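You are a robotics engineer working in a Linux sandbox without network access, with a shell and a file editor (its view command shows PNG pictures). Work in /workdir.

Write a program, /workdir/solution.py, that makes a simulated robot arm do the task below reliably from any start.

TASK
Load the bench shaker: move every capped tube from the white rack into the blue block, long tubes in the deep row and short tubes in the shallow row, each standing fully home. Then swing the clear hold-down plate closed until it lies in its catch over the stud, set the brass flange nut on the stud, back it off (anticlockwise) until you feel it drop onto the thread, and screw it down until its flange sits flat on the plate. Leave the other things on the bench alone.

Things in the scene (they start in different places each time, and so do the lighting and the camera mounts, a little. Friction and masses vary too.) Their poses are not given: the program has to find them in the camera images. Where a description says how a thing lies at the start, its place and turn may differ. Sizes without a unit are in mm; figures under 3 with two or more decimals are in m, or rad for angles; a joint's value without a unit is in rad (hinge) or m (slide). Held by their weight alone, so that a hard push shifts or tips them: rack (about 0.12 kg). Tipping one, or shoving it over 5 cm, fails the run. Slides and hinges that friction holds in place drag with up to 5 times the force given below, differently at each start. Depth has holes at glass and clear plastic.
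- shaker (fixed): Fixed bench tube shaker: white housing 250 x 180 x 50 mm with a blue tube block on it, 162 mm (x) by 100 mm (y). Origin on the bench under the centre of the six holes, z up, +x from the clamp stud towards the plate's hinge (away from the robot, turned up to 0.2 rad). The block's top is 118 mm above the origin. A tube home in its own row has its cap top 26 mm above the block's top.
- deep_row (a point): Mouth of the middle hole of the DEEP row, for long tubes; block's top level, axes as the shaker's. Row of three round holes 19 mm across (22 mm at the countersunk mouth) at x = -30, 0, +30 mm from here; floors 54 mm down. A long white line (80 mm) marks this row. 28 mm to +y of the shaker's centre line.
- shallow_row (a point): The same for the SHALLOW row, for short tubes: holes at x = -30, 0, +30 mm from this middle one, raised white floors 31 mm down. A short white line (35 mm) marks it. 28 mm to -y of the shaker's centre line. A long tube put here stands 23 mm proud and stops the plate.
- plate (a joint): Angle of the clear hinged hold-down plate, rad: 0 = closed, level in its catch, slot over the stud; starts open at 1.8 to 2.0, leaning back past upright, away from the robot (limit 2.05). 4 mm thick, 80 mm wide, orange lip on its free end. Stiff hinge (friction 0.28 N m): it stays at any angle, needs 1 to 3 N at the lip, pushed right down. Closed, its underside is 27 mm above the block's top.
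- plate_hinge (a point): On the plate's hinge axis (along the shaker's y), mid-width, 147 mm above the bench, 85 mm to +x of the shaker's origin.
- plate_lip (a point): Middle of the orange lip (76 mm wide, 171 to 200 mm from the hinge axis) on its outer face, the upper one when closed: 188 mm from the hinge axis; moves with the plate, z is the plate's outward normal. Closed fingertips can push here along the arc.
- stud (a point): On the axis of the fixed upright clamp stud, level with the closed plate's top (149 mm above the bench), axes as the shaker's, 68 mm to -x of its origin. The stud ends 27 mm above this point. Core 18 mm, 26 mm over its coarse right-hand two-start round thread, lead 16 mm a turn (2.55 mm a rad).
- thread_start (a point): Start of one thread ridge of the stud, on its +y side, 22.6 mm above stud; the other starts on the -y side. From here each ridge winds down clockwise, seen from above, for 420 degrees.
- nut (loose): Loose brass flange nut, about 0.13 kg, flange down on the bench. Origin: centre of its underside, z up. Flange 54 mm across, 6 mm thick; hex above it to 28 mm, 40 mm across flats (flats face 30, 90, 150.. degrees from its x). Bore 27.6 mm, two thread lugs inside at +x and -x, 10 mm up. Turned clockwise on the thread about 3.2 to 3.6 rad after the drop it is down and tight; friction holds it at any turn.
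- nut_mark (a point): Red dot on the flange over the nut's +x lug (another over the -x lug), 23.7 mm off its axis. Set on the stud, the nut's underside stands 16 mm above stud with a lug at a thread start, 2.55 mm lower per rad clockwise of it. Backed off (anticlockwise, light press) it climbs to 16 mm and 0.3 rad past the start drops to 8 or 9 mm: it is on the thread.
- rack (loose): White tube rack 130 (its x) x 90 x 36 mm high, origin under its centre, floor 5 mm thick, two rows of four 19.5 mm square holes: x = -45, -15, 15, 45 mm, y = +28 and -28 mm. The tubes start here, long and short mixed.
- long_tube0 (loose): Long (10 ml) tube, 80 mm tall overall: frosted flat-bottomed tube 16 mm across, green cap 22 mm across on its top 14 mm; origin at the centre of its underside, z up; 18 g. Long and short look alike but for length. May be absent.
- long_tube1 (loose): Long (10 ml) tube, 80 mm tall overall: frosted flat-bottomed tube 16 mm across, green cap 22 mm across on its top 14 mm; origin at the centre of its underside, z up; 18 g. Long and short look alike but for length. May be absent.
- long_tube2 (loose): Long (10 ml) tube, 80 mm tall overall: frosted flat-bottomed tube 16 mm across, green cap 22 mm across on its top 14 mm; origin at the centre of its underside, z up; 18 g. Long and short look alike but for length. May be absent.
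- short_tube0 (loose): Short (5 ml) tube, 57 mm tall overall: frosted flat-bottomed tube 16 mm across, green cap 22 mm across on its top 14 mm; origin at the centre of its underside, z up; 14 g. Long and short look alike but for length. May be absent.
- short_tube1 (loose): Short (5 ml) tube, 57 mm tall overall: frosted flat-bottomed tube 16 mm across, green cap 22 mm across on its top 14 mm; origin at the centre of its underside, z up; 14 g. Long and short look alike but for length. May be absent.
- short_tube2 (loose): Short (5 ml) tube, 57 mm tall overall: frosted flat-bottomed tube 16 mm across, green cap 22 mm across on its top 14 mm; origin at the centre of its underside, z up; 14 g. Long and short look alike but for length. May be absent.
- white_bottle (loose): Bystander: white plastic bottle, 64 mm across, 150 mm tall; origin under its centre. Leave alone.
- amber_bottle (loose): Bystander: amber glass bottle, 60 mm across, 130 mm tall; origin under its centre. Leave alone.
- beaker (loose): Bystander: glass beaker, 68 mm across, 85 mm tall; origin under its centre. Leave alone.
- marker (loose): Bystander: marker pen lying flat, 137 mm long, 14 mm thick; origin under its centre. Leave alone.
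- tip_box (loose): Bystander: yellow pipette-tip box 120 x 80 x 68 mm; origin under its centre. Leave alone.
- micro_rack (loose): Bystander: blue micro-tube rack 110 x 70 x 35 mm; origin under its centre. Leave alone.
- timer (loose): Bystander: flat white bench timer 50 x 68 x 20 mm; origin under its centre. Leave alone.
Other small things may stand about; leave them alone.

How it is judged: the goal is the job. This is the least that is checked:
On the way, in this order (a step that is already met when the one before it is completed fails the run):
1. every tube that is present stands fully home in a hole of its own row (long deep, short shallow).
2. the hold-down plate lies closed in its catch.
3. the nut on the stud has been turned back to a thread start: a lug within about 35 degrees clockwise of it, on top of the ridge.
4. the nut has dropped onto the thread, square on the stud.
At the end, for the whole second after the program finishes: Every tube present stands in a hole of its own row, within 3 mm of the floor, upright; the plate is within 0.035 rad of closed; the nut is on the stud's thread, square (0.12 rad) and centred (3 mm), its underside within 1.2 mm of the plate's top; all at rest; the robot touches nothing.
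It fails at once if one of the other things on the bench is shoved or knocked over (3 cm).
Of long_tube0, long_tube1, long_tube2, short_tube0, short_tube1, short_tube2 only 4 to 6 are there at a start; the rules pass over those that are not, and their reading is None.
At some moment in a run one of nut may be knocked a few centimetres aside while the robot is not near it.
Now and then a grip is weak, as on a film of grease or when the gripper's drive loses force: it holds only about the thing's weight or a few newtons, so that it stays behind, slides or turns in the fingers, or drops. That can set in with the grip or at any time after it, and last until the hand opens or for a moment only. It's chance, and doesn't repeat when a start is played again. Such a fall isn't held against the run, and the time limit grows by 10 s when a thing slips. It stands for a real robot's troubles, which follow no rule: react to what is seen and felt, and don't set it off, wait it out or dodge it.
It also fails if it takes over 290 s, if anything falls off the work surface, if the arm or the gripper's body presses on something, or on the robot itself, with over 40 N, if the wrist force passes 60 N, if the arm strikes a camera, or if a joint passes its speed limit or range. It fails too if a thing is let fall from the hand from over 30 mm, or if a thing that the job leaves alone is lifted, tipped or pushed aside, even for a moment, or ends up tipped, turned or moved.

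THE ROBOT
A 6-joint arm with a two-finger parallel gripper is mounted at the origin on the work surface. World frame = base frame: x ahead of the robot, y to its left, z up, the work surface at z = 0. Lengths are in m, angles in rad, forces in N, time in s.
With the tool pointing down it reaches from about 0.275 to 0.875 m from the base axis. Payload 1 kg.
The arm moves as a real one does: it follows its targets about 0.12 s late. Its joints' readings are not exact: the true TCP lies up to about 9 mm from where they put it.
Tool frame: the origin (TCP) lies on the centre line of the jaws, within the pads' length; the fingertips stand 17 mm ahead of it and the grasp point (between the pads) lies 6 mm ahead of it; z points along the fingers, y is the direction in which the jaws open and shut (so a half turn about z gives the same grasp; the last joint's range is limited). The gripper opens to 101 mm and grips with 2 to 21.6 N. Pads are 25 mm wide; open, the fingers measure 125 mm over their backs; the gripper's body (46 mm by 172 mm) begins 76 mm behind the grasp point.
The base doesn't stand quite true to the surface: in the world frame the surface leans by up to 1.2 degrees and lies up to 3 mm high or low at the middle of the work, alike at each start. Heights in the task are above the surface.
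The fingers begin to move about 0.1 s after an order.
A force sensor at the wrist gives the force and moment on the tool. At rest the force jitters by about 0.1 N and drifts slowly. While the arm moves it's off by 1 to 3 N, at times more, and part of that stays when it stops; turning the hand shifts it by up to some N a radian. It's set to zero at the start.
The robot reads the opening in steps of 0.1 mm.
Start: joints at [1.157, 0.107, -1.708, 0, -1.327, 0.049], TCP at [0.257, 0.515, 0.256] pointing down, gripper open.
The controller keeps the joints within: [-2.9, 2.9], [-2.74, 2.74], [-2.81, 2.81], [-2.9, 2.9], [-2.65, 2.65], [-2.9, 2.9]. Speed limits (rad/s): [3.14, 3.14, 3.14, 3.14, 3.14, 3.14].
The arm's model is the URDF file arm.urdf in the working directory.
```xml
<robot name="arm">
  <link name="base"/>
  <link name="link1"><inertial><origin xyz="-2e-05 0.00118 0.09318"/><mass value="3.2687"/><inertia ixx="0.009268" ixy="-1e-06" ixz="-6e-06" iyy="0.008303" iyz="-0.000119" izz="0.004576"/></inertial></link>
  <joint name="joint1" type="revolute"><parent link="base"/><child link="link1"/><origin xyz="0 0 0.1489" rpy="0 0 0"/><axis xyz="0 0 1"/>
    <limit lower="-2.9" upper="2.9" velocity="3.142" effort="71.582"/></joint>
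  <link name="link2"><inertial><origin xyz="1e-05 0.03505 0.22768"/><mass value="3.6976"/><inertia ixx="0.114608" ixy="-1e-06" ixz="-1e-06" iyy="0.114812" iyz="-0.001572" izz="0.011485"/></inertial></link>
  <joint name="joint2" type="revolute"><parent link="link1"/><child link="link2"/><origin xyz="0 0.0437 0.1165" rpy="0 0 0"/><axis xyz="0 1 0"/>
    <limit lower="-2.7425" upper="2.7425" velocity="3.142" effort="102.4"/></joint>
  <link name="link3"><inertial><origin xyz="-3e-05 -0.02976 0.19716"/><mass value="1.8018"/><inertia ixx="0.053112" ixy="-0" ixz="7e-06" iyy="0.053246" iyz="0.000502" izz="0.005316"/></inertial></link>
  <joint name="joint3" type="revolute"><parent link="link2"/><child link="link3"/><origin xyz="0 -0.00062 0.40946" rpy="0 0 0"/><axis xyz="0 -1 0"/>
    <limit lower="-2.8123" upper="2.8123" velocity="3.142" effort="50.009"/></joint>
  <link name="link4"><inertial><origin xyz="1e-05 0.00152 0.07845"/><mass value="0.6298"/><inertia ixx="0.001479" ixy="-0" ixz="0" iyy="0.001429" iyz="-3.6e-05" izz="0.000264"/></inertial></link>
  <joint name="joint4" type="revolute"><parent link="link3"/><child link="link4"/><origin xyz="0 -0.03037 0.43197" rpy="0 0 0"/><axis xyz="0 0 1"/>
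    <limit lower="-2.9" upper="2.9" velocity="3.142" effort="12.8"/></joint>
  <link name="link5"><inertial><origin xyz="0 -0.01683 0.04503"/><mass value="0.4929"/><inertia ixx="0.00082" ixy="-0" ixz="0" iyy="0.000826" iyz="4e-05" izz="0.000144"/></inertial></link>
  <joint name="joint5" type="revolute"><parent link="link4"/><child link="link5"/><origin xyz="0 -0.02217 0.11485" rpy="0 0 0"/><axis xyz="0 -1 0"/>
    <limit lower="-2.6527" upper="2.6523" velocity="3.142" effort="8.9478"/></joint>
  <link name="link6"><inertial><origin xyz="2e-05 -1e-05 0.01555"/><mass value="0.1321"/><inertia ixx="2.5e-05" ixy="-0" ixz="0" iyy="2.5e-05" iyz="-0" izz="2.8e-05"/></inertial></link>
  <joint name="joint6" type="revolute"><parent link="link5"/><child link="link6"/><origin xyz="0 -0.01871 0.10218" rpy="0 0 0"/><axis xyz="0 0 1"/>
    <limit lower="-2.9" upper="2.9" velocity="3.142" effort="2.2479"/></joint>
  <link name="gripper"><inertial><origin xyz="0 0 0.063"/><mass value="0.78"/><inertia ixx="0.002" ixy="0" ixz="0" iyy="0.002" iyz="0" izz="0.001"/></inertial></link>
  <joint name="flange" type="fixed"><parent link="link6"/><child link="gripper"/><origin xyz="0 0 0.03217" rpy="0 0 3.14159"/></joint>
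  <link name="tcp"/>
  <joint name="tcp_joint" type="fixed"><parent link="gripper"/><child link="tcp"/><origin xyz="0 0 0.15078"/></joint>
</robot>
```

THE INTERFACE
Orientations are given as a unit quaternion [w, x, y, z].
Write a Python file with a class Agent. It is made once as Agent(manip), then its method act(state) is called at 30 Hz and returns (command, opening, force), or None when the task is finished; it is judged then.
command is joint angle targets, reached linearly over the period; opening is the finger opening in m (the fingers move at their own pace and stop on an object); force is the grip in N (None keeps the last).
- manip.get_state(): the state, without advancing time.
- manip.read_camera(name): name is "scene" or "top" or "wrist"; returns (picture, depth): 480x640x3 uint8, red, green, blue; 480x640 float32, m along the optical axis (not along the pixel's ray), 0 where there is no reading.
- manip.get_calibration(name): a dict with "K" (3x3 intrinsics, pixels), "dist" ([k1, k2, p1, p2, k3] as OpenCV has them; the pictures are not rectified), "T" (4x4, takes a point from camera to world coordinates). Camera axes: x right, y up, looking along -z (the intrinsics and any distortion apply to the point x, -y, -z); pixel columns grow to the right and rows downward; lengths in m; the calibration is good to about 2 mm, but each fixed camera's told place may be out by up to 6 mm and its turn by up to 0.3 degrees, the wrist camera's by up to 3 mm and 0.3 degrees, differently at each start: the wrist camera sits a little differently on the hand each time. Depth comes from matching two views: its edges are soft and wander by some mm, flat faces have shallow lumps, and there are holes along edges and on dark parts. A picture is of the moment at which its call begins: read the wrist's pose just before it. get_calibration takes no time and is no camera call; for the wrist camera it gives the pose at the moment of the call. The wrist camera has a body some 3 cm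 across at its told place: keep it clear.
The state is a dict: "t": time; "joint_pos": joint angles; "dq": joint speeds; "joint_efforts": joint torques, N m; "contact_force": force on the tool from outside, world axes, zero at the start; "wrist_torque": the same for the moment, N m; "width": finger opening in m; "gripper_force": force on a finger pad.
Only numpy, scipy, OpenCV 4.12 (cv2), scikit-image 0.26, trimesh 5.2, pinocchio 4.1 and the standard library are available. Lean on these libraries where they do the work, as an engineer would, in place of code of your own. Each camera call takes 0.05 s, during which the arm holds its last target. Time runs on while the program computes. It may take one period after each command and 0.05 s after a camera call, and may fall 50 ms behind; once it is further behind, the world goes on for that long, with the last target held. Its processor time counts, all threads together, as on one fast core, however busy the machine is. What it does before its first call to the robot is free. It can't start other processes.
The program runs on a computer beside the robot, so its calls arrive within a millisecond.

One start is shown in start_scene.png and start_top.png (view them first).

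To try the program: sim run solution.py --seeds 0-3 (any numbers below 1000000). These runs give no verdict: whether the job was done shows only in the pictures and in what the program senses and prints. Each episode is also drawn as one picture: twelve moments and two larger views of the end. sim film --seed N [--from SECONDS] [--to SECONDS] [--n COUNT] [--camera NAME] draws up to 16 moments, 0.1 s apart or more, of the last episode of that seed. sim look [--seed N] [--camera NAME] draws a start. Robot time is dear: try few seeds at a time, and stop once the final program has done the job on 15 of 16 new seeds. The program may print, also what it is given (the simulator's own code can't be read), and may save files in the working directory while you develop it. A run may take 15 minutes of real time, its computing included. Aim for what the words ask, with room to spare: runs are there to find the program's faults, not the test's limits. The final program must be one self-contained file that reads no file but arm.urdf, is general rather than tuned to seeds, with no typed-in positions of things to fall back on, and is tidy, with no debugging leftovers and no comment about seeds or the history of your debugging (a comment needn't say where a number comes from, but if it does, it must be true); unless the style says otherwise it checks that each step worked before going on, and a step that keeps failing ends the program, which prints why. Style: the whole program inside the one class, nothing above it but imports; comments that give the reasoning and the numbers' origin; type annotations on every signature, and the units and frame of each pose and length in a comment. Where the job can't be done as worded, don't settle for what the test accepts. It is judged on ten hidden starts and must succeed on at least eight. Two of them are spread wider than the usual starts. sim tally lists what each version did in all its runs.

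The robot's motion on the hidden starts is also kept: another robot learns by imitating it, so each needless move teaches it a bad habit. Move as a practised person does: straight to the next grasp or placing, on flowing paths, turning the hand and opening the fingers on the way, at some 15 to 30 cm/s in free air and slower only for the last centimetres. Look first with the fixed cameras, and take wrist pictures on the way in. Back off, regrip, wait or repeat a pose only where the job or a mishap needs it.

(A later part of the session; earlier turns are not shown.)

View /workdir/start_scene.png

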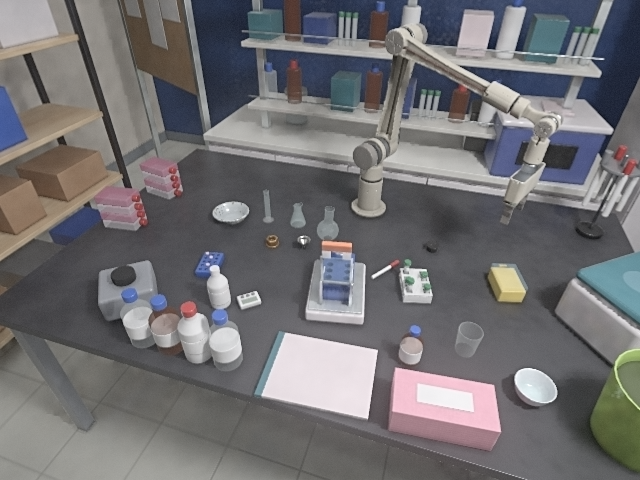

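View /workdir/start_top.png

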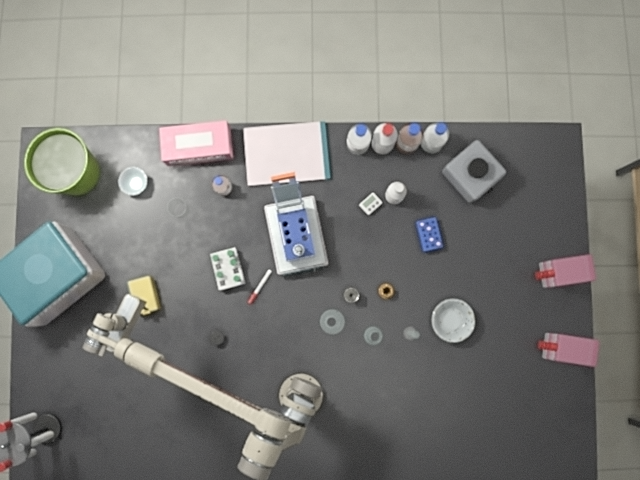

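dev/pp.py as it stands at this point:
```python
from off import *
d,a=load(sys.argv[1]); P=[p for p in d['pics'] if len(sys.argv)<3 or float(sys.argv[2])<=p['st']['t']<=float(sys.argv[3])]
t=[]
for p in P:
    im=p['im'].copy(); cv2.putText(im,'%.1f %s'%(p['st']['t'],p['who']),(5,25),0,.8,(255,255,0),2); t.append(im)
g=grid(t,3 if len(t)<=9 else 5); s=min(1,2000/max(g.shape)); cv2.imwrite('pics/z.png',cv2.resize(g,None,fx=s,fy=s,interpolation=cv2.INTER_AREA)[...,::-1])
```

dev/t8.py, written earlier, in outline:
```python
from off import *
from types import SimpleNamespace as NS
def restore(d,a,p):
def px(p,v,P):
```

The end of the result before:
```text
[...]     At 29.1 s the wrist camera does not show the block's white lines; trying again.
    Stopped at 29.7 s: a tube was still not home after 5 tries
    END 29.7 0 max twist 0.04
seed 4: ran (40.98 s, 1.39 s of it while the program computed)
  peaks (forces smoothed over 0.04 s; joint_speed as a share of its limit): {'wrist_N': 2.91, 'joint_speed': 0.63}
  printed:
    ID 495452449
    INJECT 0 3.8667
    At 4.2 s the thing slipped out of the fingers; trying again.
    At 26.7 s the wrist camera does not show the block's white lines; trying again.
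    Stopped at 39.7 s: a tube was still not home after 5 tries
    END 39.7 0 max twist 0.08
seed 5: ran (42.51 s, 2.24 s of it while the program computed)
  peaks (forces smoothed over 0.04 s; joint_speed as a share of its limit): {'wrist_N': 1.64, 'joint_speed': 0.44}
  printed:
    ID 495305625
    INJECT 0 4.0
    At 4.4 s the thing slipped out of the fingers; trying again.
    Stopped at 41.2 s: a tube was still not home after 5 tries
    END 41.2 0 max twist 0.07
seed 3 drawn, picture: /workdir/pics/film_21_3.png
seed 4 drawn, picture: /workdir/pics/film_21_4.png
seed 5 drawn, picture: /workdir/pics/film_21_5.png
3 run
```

```bash
cd /workdir; python3 dev/pp.py 495645420 4 28; cp pics/z.png pics/z1.png; python3 dev/pp.py 495452449 4 40; cp pics/z.png pics/z2.png;  python3 dev/pp.py 495305625 4 42
```

View /workdir/pics/z1.png

View /workdir/pics/z2.png

View /workdir/pics/z.png

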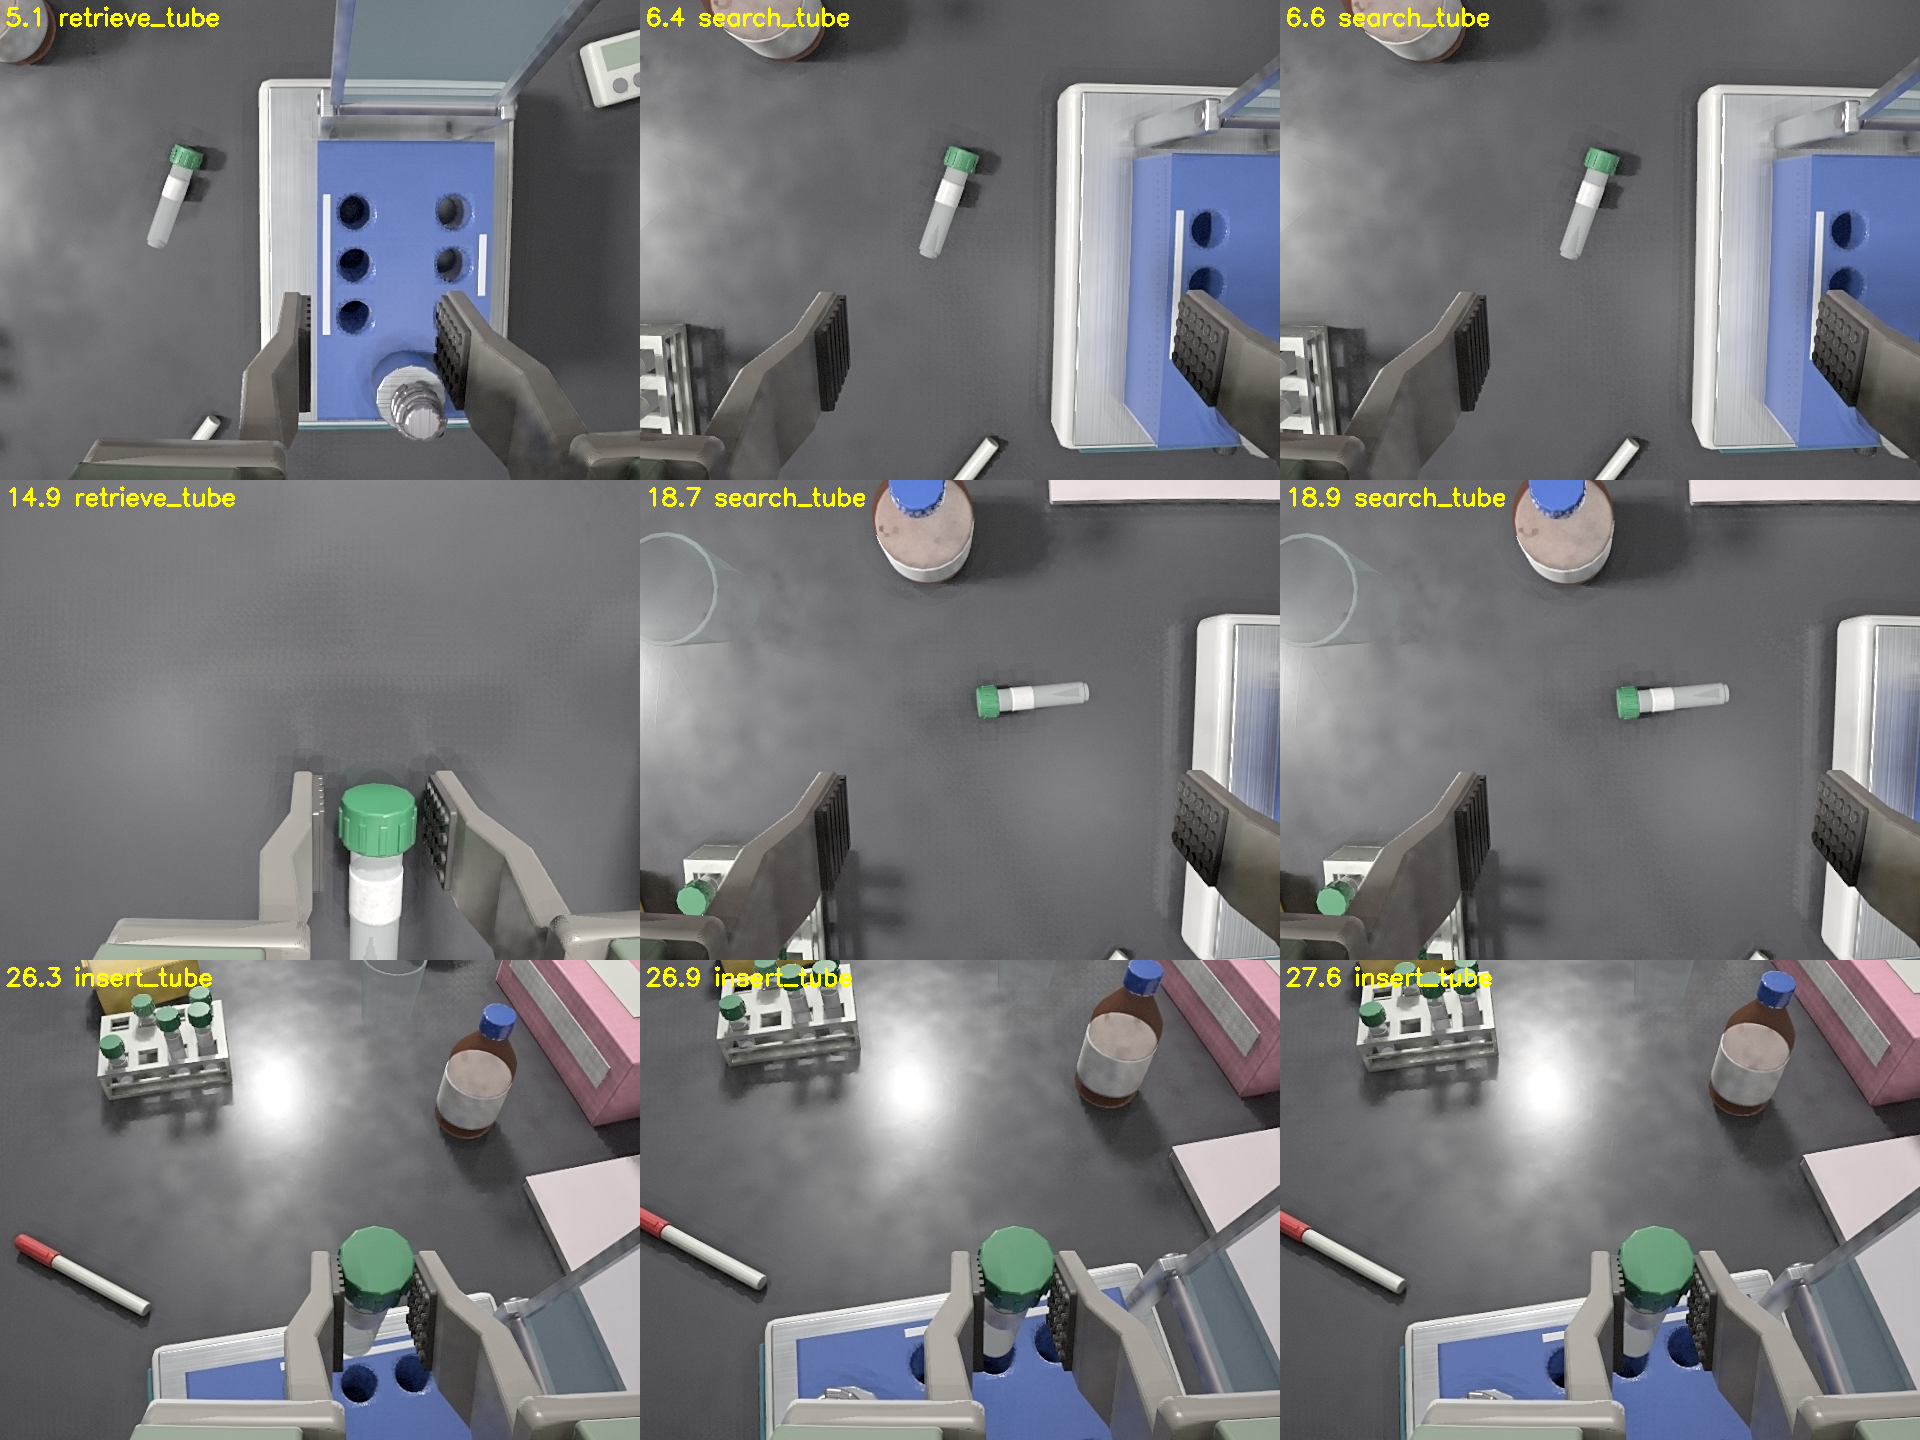

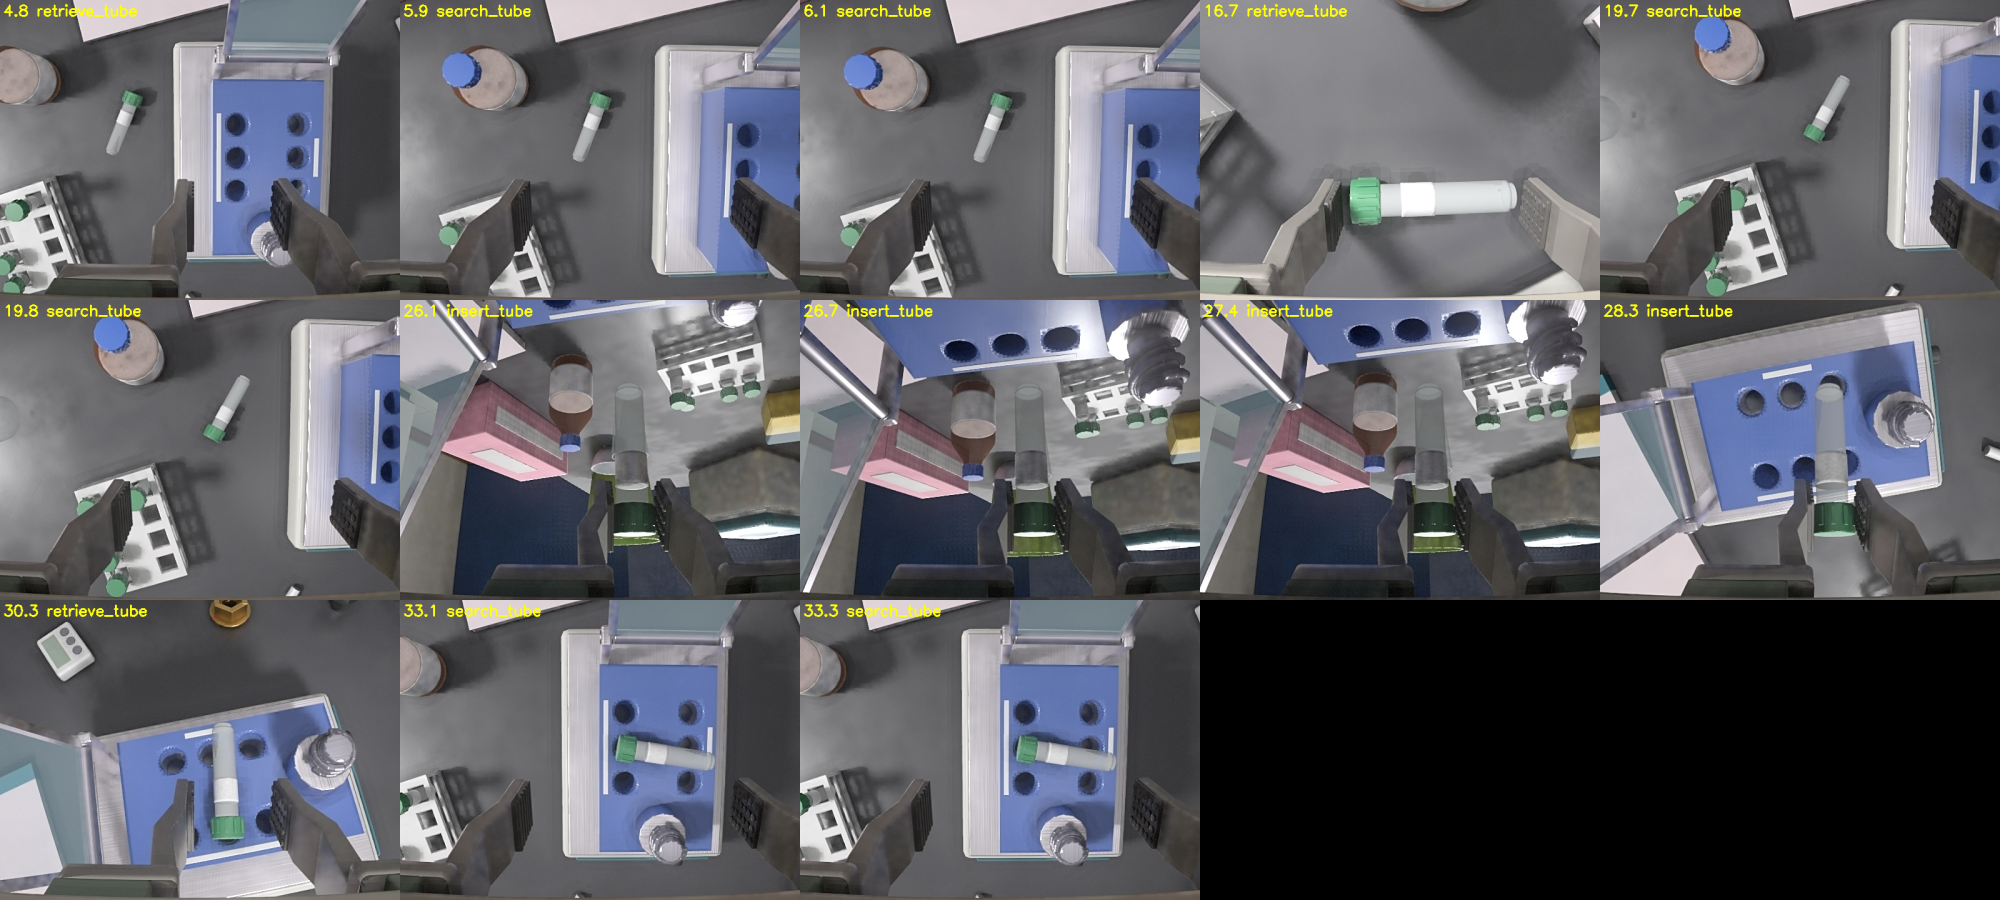

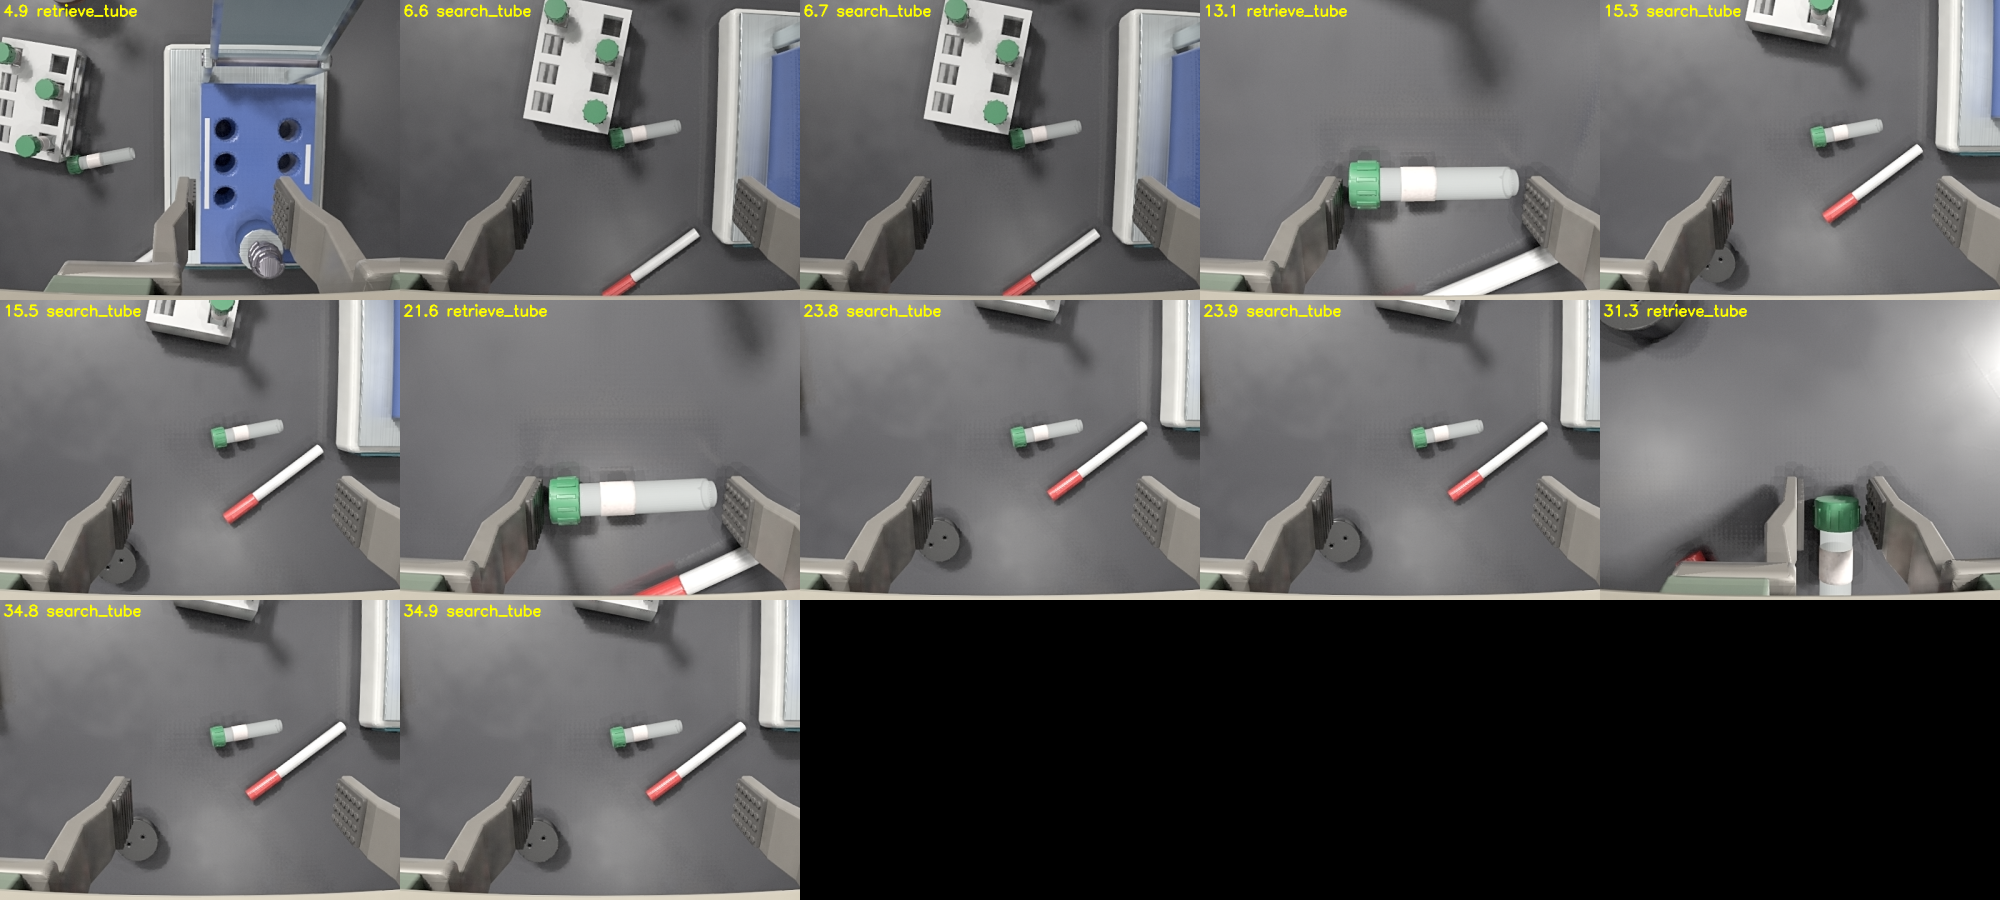

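```bash
cd /workdir; cat > dev/t9.py <<'E'
from t8 import *
t=[]
for i,ts in (('495645420',(26.3,26.9)),('495452449',(26.1,26.7))):
    d,a=load(i); p=[p for p in d['pics'] if p['who']=='retrieve_tube'][0]; v=restore(d,a,p); print(a.measure_shaker(v),a.shaker); S=a.shaker
    for T in ts:
        p=min(d['pics'],key=lambda p:abs(p['st']['t']-T)); v=restore(d,a,p); im=cv2.resize(p['im'],None,fx=1.5,fy=1.5); print(p['st']['joint_pos'],p['held'])
        C=a.cloud(v,S); b=a.coloured(v,a.BLUE)&(abs(C[...,2]-.118)<.01); print('dz',np.median(C[b][:,2])-.118)
        th=np.linspace(0,6.28,40); P=np.vstack([np.c_[x+.011*np.cos(th),y+.011*np.sin(th),th*0+.118] for x in a.HOLE_X for y in(-.028,.028)]+[a.box((-.092,y,.118),(.07,y,.118),.002) for y in(-.05,.05)]+[a.box((x,-.05,.118),(x,.05,.118),.002) for x in(-.092,.07)])
        for u in px(p,v,P@a.axes(S).T+S[:3]): cv2.circle(im,(u*1.5).astype(int),1,(255,255,0))
        t.append(im)
cv2.imwrite('pics/z.png',grid(t,2)[...,::-1])
d,a=load('495305625')
for T in (15.5,23.9,34.9):
    p=min(d['pics'],key=lambda p:abs(p['st']['t']-T)); v=restore(d,a,p); f=a.measure_stray(v,.08); print(f,a.local(a.shaker,f[0]))
    H=a.height_map(v,[f[0]+x*f[1] for x in np.arange(.003,.045,.004)],.012)
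    for g,h,ht in a.stray_grasps(*f,(.8,.95,-.8,-.95),H*0-1):
        print(ht,g[3:5],a.clearance(g,.031,H),a.passable([a.lifted(g,.22),g],.031,H*0-1),a.passable([a.lifted(g,.22),g],.031,H))
E
python3 dev/t9.py
```

View /workdir/pics/z.png

```text
True [ 0.5529 -0.0196  0.0036  0.0204  0.      0.0011 -0.0267]
[-0.3539  0.0819 -1.8175  0.7826 -1.4663 -1.9663] (array([0.011 , 0.    , 0.0064]), 0.8)
dz -0.0016250387
[-0.3676  0.1367 -1.8437  0.795  -1.4116 -2.0434] (array([ 0.0124, -0.0004,  0.0078]), np.float64(0.7991673307510971))
dz -0.0017546117
True [ 0.5878  0.0078  0.0036 -0.1737  0.      0.001  -0.0273]
[-0.3402  0.0742 -1.8957  0.9931 -1.3194  1.2349] (array([-0.0105,  0.    ,  0.0066]), -0.95)
dz -0.00099089
[-0.3533  0.1408 -1.91    1.0134 -1.2897  1.1586] (array([-0.0105,  0.    ,  0.0066]), -0.95)
dz -0.0010021403
(array([0.3614, 0.1964, 0.0121]), array([ 0.2585, -0.965 , -0.0433])) [-0.1118  0.2278  0.0254]
0.8 [ 1.8313 -0.7241] -0.0033539104207949873 True False
0.95 [ 1.8313 -0.5741] -0.0054936888799675815 True False
-0.8 [-1.3103  0.7241] -0.003353910420794984 True False
-0.95 [-1.3103  0.5741] -0.005493688879967578 True False
(array([0.3311, 0.2224, 0.0114]), array([ 0.2782, -0.9598, -0.0383])) [-0.1395  0.2566  0.0252]
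0.8 [ 1.8518 -0.7286] -0.00045483478978504063 True False
0.95 [ 1.8518 -0.5786] -0.00535557895409404 True False
-0.8 [-1.2898  0.7286] -0.00045483478978503716 True False
-0.95 [-1.2898  0.5786] -0.005355578954094036 True False
(array([0.3315, 0.2218, 0.0115]), array([ 0.2622, -0.964 , -0.0448])) [-0.1391  0.256   0.0253]
0.8 [ 1.8351 -0.7226] -0.0009462509682291696 True False
0.95 [ 1.8351 -0.5726] -0.0017554550150320862 True False
-0.8 [-1.3065  0.7226] -0.0009462509682291662 True False
-0.95 [-1.3065  0.5726] -0.0017554550150320862 True False
```

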